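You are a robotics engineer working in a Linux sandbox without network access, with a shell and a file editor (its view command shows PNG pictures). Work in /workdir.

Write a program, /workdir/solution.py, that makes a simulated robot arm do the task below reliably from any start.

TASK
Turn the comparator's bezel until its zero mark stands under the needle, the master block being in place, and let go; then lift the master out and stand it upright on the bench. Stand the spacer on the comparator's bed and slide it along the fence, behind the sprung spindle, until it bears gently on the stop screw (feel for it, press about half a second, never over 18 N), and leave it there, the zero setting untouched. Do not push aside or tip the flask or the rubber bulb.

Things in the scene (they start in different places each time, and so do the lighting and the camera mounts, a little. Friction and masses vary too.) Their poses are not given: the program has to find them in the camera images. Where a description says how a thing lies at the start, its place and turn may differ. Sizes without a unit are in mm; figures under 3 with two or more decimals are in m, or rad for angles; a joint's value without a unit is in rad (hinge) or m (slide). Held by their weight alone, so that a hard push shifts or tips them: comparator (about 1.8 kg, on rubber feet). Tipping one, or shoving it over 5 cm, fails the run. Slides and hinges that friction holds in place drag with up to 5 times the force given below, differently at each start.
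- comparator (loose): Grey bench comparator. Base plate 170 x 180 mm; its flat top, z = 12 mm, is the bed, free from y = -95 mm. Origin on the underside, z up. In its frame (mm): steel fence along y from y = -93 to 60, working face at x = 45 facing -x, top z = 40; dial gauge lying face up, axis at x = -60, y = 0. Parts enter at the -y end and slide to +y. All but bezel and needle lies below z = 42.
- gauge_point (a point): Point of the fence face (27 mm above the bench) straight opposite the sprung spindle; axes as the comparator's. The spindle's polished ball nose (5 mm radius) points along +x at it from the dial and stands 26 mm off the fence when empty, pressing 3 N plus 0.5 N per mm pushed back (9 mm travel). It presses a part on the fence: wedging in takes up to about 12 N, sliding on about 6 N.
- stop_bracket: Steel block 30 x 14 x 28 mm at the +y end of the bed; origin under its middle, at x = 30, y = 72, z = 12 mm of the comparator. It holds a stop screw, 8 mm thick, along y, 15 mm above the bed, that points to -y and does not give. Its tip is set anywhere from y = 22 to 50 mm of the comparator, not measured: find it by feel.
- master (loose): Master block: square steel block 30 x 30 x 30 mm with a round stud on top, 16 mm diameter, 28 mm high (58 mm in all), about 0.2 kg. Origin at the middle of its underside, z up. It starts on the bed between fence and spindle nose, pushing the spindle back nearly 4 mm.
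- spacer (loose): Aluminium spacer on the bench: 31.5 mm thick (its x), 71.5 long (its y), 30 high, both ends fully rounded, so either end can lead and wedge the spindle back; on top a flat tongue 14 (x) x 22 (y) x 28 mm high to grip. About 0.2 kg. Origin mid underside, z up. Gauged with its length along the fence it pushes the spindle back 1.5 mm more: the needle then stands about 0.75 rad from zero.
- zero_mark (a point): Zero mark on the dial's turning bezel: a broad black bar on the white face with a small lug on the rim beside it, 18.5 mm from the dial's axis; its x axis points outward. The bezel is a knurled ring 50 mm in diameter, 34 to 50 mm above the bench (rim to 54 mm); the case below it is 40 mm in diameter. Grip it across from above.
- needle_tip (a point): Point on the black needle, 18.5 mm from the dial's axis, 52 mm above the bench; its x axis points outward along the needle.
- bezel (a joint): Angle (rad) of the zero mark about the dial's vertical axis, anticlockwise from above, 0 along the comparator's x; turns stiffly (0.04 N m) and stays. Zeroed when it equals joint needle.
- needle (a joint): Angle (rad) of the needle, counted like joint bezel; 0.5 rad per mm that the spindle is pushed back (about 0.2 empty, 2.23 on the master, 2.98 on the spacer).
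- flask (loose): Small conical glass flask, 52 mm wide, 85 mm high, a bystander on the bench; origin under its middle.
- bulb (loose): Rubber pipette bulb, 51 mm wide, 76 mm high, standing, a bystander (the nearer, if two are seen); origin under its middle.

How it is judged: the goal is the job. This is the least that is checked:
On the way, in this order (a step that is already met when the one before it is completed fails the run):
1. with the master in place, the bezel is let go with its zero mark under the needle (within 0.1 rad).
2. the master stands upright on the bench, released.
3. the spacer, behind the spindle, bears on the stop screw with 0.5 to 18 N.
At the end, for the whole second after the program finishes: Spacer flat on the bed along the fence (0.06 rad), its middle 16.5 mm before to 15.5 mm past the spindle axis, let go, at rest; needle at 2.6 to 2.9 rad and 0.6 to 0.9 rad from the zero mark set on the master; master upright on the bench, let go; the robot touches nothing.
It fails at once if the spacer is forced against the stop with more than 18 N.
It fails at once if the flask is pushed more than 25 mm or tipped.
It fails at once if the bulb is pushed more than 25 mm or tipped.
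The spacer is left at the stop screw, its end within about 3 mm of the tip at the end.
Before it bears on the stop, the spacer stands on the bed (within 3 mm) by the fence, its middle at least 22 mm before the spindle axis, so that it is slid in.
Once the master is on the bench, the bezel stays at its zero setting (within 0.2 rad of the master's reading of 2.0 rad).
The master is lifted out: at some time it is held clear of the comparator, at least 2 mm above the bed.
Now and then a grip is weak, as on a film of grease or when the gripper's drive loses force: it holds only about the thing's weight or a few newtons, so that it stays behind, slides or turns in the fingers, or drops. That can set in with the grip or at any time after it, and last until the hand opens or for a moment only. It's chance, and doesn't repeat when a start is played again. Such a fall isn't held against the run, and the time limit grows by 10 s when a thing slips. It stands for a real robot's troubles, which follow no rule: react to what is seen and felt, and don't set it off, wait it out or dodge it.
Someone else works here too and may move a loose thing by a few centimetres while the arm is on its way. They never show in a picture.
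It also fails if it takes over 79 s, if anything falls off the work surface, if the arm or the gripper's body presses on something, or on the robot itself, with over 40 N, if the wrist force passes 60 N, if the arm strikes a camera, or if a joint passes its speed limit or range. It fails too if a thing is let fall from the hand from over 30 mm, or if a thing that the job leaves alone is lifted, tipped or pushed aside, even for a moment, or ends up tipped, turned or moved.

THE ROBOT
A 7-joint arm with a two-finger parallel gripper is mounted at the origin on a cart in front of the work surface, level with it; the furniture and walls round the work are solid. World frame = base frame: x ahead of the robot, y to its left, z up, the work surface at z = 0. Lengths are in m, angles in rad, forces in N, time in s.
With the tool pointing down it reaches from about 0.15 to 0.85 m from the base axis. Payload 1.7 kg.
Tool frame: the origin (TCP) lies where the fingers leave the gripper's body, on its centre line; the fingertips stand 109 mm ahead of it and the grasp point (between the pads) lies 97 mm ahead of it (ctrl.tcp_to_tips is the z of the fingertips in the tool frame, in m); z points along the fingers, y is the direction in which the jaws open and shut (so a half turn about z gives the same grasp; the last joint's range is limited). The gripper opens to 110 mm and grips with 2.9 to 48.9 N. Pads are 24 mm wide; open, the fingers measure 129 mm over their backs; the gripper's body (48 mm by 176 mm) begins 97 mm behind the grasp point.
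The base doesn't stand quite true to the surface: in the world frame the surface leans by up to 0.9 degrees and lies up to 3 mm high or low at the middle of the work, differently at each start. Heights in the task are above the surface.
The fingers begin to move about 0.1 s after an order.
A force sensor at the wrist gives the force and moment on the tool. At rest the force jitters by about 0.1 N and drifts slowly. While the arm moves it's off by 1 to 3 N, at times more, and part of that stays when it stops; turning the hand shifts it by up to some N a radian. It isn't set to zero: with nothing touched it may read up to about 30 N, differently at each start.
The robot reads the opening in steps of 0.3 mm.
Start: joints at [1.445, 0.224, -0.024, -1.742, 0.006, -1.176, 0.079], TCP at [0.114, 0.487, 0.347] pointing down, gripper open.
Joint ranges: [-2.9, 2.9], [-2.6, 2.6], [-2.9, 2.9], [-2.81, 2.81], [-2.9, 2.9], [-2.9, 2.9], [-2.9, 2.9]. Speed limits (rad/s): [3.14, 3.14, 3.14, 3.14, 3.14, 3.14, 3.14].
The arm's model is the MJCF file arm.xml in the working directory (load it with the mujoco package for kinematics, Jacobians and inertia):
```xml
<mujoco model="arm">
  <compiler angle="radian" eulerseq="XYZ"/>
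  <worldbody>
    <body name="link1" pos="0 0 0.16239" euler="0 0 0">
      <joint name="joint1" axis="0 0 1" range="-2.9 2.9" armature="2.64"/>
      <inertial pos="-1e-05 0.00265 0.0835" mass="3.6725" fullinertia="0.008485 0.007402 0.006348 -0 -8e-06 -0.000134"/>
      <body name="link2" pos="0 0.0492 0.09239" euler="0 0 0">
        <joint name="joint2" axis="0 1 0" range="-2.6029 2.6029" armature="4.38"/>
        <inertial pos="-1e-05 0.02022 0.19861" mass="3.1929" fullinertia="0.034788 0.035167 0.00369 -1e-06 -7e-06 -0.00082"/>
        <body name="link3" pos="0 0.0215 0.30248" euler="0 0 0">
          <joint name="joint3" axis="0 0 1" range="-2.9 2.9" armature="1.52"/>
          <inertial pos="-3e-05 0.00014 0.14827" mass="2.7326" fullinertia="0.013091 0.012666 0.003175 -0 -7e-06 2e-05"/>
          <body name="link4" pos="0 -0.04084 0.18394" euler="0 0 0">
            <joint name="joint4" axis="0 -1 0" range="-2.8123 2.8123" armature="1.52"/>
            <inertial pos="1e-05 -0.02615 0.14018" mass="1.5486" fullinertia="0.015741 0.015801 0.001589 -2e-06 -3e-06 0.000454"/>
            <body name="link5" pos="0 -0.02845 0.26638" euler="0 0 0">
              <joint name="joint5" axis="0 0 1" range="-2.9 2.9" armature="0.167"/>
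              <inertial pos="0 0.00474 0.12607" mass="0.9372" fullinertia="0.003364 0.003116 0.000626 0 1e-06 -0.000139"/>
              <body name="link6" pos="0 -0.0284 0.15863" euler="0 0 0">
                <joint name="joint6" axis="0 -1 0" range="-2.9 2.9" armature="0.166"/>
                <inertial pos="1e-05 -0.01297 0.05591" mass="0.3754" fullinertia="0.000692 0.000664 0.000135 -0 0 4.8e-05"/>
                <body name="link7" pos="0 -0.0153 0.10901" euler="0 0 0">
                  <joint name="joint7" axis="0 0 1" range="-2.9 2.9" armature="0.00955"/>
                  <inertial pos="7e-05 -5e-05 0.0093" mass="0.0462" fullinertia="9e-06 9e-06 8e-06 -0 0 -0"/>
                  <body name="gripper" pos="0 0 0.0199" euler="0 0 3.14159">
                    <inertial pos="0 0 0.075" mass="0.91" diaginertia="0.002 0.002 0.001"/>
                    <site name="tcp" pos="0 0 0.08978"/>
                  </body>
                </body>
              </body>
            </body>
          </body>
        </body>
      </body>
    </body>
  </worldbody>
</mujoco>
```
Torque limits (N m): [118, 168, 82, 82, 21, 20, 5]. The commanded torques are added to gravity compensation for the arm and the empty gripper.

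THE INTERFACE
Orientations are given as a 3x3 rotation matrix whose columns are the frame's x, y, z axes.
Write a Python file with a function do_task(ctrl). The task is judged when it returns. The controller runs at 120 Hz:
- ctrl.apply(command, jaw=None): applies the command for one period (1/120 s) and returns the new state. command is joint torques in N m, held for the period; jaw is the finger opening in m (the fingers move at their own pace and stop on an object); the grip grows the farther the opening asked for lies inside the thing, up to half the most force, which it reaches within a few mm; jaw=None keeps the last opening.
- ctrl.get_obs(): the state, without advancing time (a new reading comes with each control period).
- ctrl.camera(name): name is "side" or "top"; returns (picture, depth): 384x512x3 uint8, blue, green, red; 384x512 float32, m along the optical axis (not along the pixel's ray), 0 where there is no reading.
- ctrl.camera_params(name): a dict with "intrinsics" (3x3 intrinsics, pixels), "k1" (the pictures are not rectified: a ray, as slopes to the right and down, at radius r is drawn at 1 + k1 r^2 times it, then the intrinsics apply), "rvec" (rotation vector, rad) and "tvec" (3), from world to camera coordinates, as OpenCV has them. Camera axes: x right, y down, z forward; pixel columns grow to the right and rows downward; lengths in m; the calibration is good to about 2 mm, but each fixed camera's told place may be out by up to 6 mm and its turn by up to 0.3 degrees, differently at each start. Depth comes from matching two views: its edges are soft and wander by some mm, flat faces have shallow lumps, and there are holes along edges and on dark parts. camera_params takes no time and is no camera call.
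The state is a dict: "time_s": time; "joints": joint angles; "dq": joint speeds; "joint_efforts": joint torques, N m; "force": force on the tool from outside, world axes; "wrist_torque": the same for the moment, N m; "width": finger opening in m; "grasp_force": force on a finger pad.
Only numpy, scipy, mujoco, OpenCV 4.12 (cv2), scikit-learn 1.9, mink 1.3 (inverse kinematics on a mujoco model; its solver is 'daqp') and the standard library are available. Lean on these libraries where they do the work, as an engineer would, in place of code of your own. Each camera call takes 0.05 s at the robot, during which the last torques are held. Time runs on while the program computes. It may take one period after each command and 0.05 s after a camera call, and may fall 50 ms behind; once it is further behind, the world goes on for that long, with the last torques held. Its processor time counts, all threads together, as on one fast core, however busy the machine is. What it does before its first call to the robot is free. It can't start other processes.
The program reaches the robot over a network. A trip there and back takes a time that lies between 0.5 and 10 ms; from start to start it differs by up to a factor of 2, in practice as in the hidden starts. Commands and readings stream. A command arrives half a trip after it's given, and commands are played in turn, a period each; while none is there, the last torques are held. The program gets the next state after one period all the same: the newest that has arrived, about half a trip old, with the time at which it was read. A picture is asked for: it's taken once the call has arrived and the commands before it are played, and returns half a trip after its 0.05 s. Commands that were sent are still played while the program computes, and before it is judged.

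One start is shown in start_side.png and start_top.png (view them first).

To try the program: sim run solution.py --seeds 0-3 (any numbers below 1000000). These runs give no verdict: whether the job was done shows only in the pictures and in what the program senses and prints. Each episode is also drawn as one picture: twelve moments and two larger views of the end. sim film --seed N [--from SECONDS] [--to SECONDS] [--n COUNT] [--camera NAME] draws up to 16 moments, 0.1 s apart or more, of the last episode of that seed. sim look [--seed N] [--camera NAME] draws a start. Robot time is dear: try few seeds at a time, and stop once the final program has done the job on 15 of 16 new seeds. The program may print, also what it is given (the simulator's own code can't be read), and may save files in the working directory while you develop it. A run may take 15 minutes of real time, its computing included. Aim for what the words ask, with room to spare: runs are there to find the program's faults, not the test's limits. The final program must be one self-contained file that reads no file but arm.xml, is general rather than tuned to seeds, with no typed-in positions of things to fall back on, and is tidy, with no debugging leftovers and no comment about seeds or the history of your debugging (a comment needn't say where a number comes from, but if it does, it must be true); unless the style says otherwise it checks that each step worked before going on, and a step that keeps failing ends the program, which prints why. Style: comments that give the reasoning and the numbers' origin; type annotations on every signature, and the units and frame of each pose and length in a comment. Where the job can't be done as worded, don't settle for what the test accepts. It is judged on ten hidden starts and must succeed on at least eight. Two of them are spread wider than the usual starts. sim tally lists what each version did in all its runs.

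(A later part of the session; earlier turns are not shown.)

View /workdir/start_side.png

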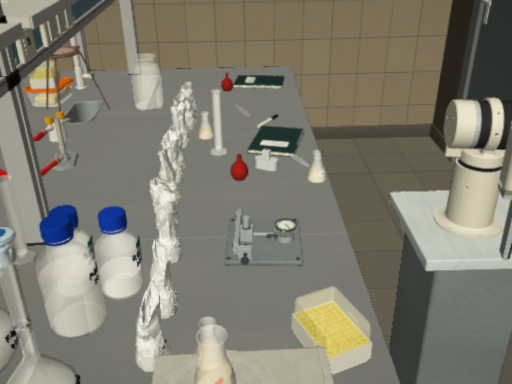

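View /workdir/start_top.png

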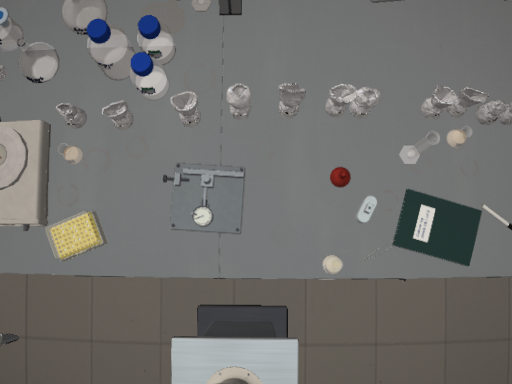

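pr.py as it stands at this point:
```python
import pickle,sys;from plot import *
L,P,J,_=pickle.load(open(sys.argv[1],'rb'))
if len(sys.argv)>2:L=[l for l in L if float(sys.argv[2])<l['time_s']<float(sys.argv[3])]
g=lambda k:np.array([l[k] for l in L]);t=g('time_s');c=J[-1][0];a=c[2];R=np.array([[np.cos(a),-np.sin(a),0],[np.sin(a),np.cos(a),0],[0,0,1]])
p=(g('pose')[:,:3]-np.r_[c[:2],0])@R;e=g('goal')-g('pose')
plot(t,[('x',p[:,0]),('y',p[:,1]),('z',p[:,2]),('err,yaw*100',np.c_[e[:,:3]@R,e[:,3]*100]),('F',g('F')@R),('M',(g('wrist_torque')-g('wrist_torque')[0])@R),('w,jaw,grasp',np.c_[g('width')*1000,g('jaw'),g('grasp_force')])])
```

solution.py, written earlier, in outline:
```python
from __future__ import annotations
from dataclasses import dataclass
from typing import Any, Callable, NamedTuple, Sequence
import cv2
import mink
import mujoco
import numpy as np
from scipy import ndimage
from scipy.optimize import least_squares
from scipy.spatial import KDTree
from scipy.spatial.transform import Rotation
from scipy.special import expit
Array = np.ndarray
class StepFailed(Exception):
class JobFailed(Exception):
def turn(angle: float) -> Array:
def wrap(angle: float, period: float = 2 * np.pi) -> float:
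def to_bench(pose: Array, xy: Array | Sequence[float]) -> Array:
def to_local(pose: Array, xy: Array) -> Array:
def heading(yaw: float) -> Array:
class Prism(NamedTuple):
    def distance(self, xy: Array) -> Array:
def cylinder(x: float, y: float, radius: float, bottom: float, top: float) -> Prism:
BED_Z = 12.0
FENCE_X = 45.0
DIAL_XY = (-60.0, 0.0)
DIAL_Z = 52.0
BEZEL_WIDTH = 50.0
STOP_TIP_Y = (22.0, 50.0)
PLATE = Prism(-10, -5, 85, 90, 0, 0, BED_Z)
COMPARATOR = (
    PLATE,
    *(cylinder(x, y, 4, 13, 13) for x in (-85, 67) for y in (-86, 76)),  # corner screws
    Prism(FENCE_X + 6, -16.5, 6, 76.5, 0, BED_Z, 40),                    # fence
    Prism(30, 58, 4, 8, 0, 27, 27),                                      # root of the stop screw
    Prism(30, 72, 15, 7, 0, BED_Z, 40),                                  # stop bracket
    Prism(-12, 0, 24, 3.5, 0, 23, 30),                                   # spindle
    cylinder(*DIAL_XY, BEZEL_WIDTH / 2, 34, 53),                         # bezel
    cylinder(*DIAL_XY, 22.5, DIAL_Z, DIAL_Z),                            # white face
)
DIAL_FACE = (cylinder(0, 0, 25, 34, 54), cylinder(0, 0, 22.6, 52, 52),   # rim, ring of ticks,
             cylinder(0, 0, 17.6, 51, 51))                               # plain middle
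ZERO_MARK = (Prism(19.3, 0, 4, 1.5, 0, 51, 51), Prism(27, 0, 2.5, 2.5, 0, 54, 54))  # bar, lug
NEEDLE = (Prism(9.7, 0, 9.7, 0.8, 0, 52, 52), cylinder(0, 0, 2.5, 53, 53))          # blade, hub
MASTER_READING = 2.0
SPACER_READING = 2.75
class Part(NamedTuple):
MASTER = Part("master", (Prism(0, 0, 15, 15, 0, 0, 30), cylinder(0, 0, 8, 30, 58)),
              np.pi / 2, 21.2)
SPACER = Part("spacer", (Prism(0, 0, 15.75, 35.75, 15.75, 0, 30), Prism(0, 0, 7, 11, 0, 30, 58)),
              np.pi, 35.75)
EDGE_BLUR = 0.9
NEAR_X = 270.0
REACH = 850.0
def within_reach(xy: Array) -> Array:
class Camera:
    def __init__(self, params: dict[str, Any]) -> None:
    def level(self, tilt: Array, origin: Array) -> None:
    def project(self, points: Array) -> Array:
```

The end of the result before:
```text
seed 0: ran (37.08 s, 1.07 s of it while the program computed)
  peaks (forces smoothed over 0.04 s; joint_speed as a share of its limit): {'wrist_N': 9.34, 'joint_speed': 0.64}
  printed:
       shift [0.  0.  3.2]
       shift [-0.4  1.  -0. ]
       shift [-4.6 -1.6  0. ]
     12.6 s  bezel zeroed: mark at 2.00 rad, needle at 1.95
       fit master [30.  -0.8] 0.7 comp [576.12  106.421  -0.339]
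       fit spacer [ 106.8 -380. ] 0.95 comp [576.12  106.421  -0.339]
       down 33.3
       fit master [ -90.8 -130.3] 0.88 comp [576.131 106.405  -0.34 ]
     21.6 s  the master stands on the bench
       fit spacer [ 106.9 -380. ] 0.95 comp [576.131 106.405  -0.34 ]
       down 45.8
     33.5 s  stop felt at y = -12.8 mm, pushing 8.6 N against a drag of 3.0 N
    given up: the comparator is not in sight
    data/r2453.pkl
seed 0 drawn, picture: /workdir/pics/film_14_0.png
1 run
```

```bash
cd /workdir; python pr.py data/r2453.pkl; cat > rv.py <<'E'
import pickle,sys
from solution import *
np.set_printoptions(suppress=True,linewidth=170,precision=3)
def load(fn):
    L,P,J,pr=pickle.load(open(fn,'rb'));c=Camera(pr['top']);tilt=c.rotation.T@J[0][2];o=np.array([500.,0,0]);c.level(tilt,o-tilt@o)
    return L,P,J,c
if __name__=='__main__':
    L,P,J,c=load(sys.argv[1]);u=c.project(np.r_[J[0][0][:2],0]).astype(int)
    T=[cv2.resize(p[2][0][u[1]-50:u[1]+80,u[0]-60:u[0]+100],None,fx=4,fy=4,interpolation=2) for p in P if p[1]=='top'][1:]
    T+=[T[0]*0]*(-len(T)%3);cv2.imwrite('pics/a.png',np.vstack([np.hstack(T[i:i+3]) for i in range(0,len(T),3)]))
E
python rv.py data/r2453.pkl
```

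View /workdir/pics/film_14_0.png

View /workdir/pics/p.png

View /workdir/pics/a.png

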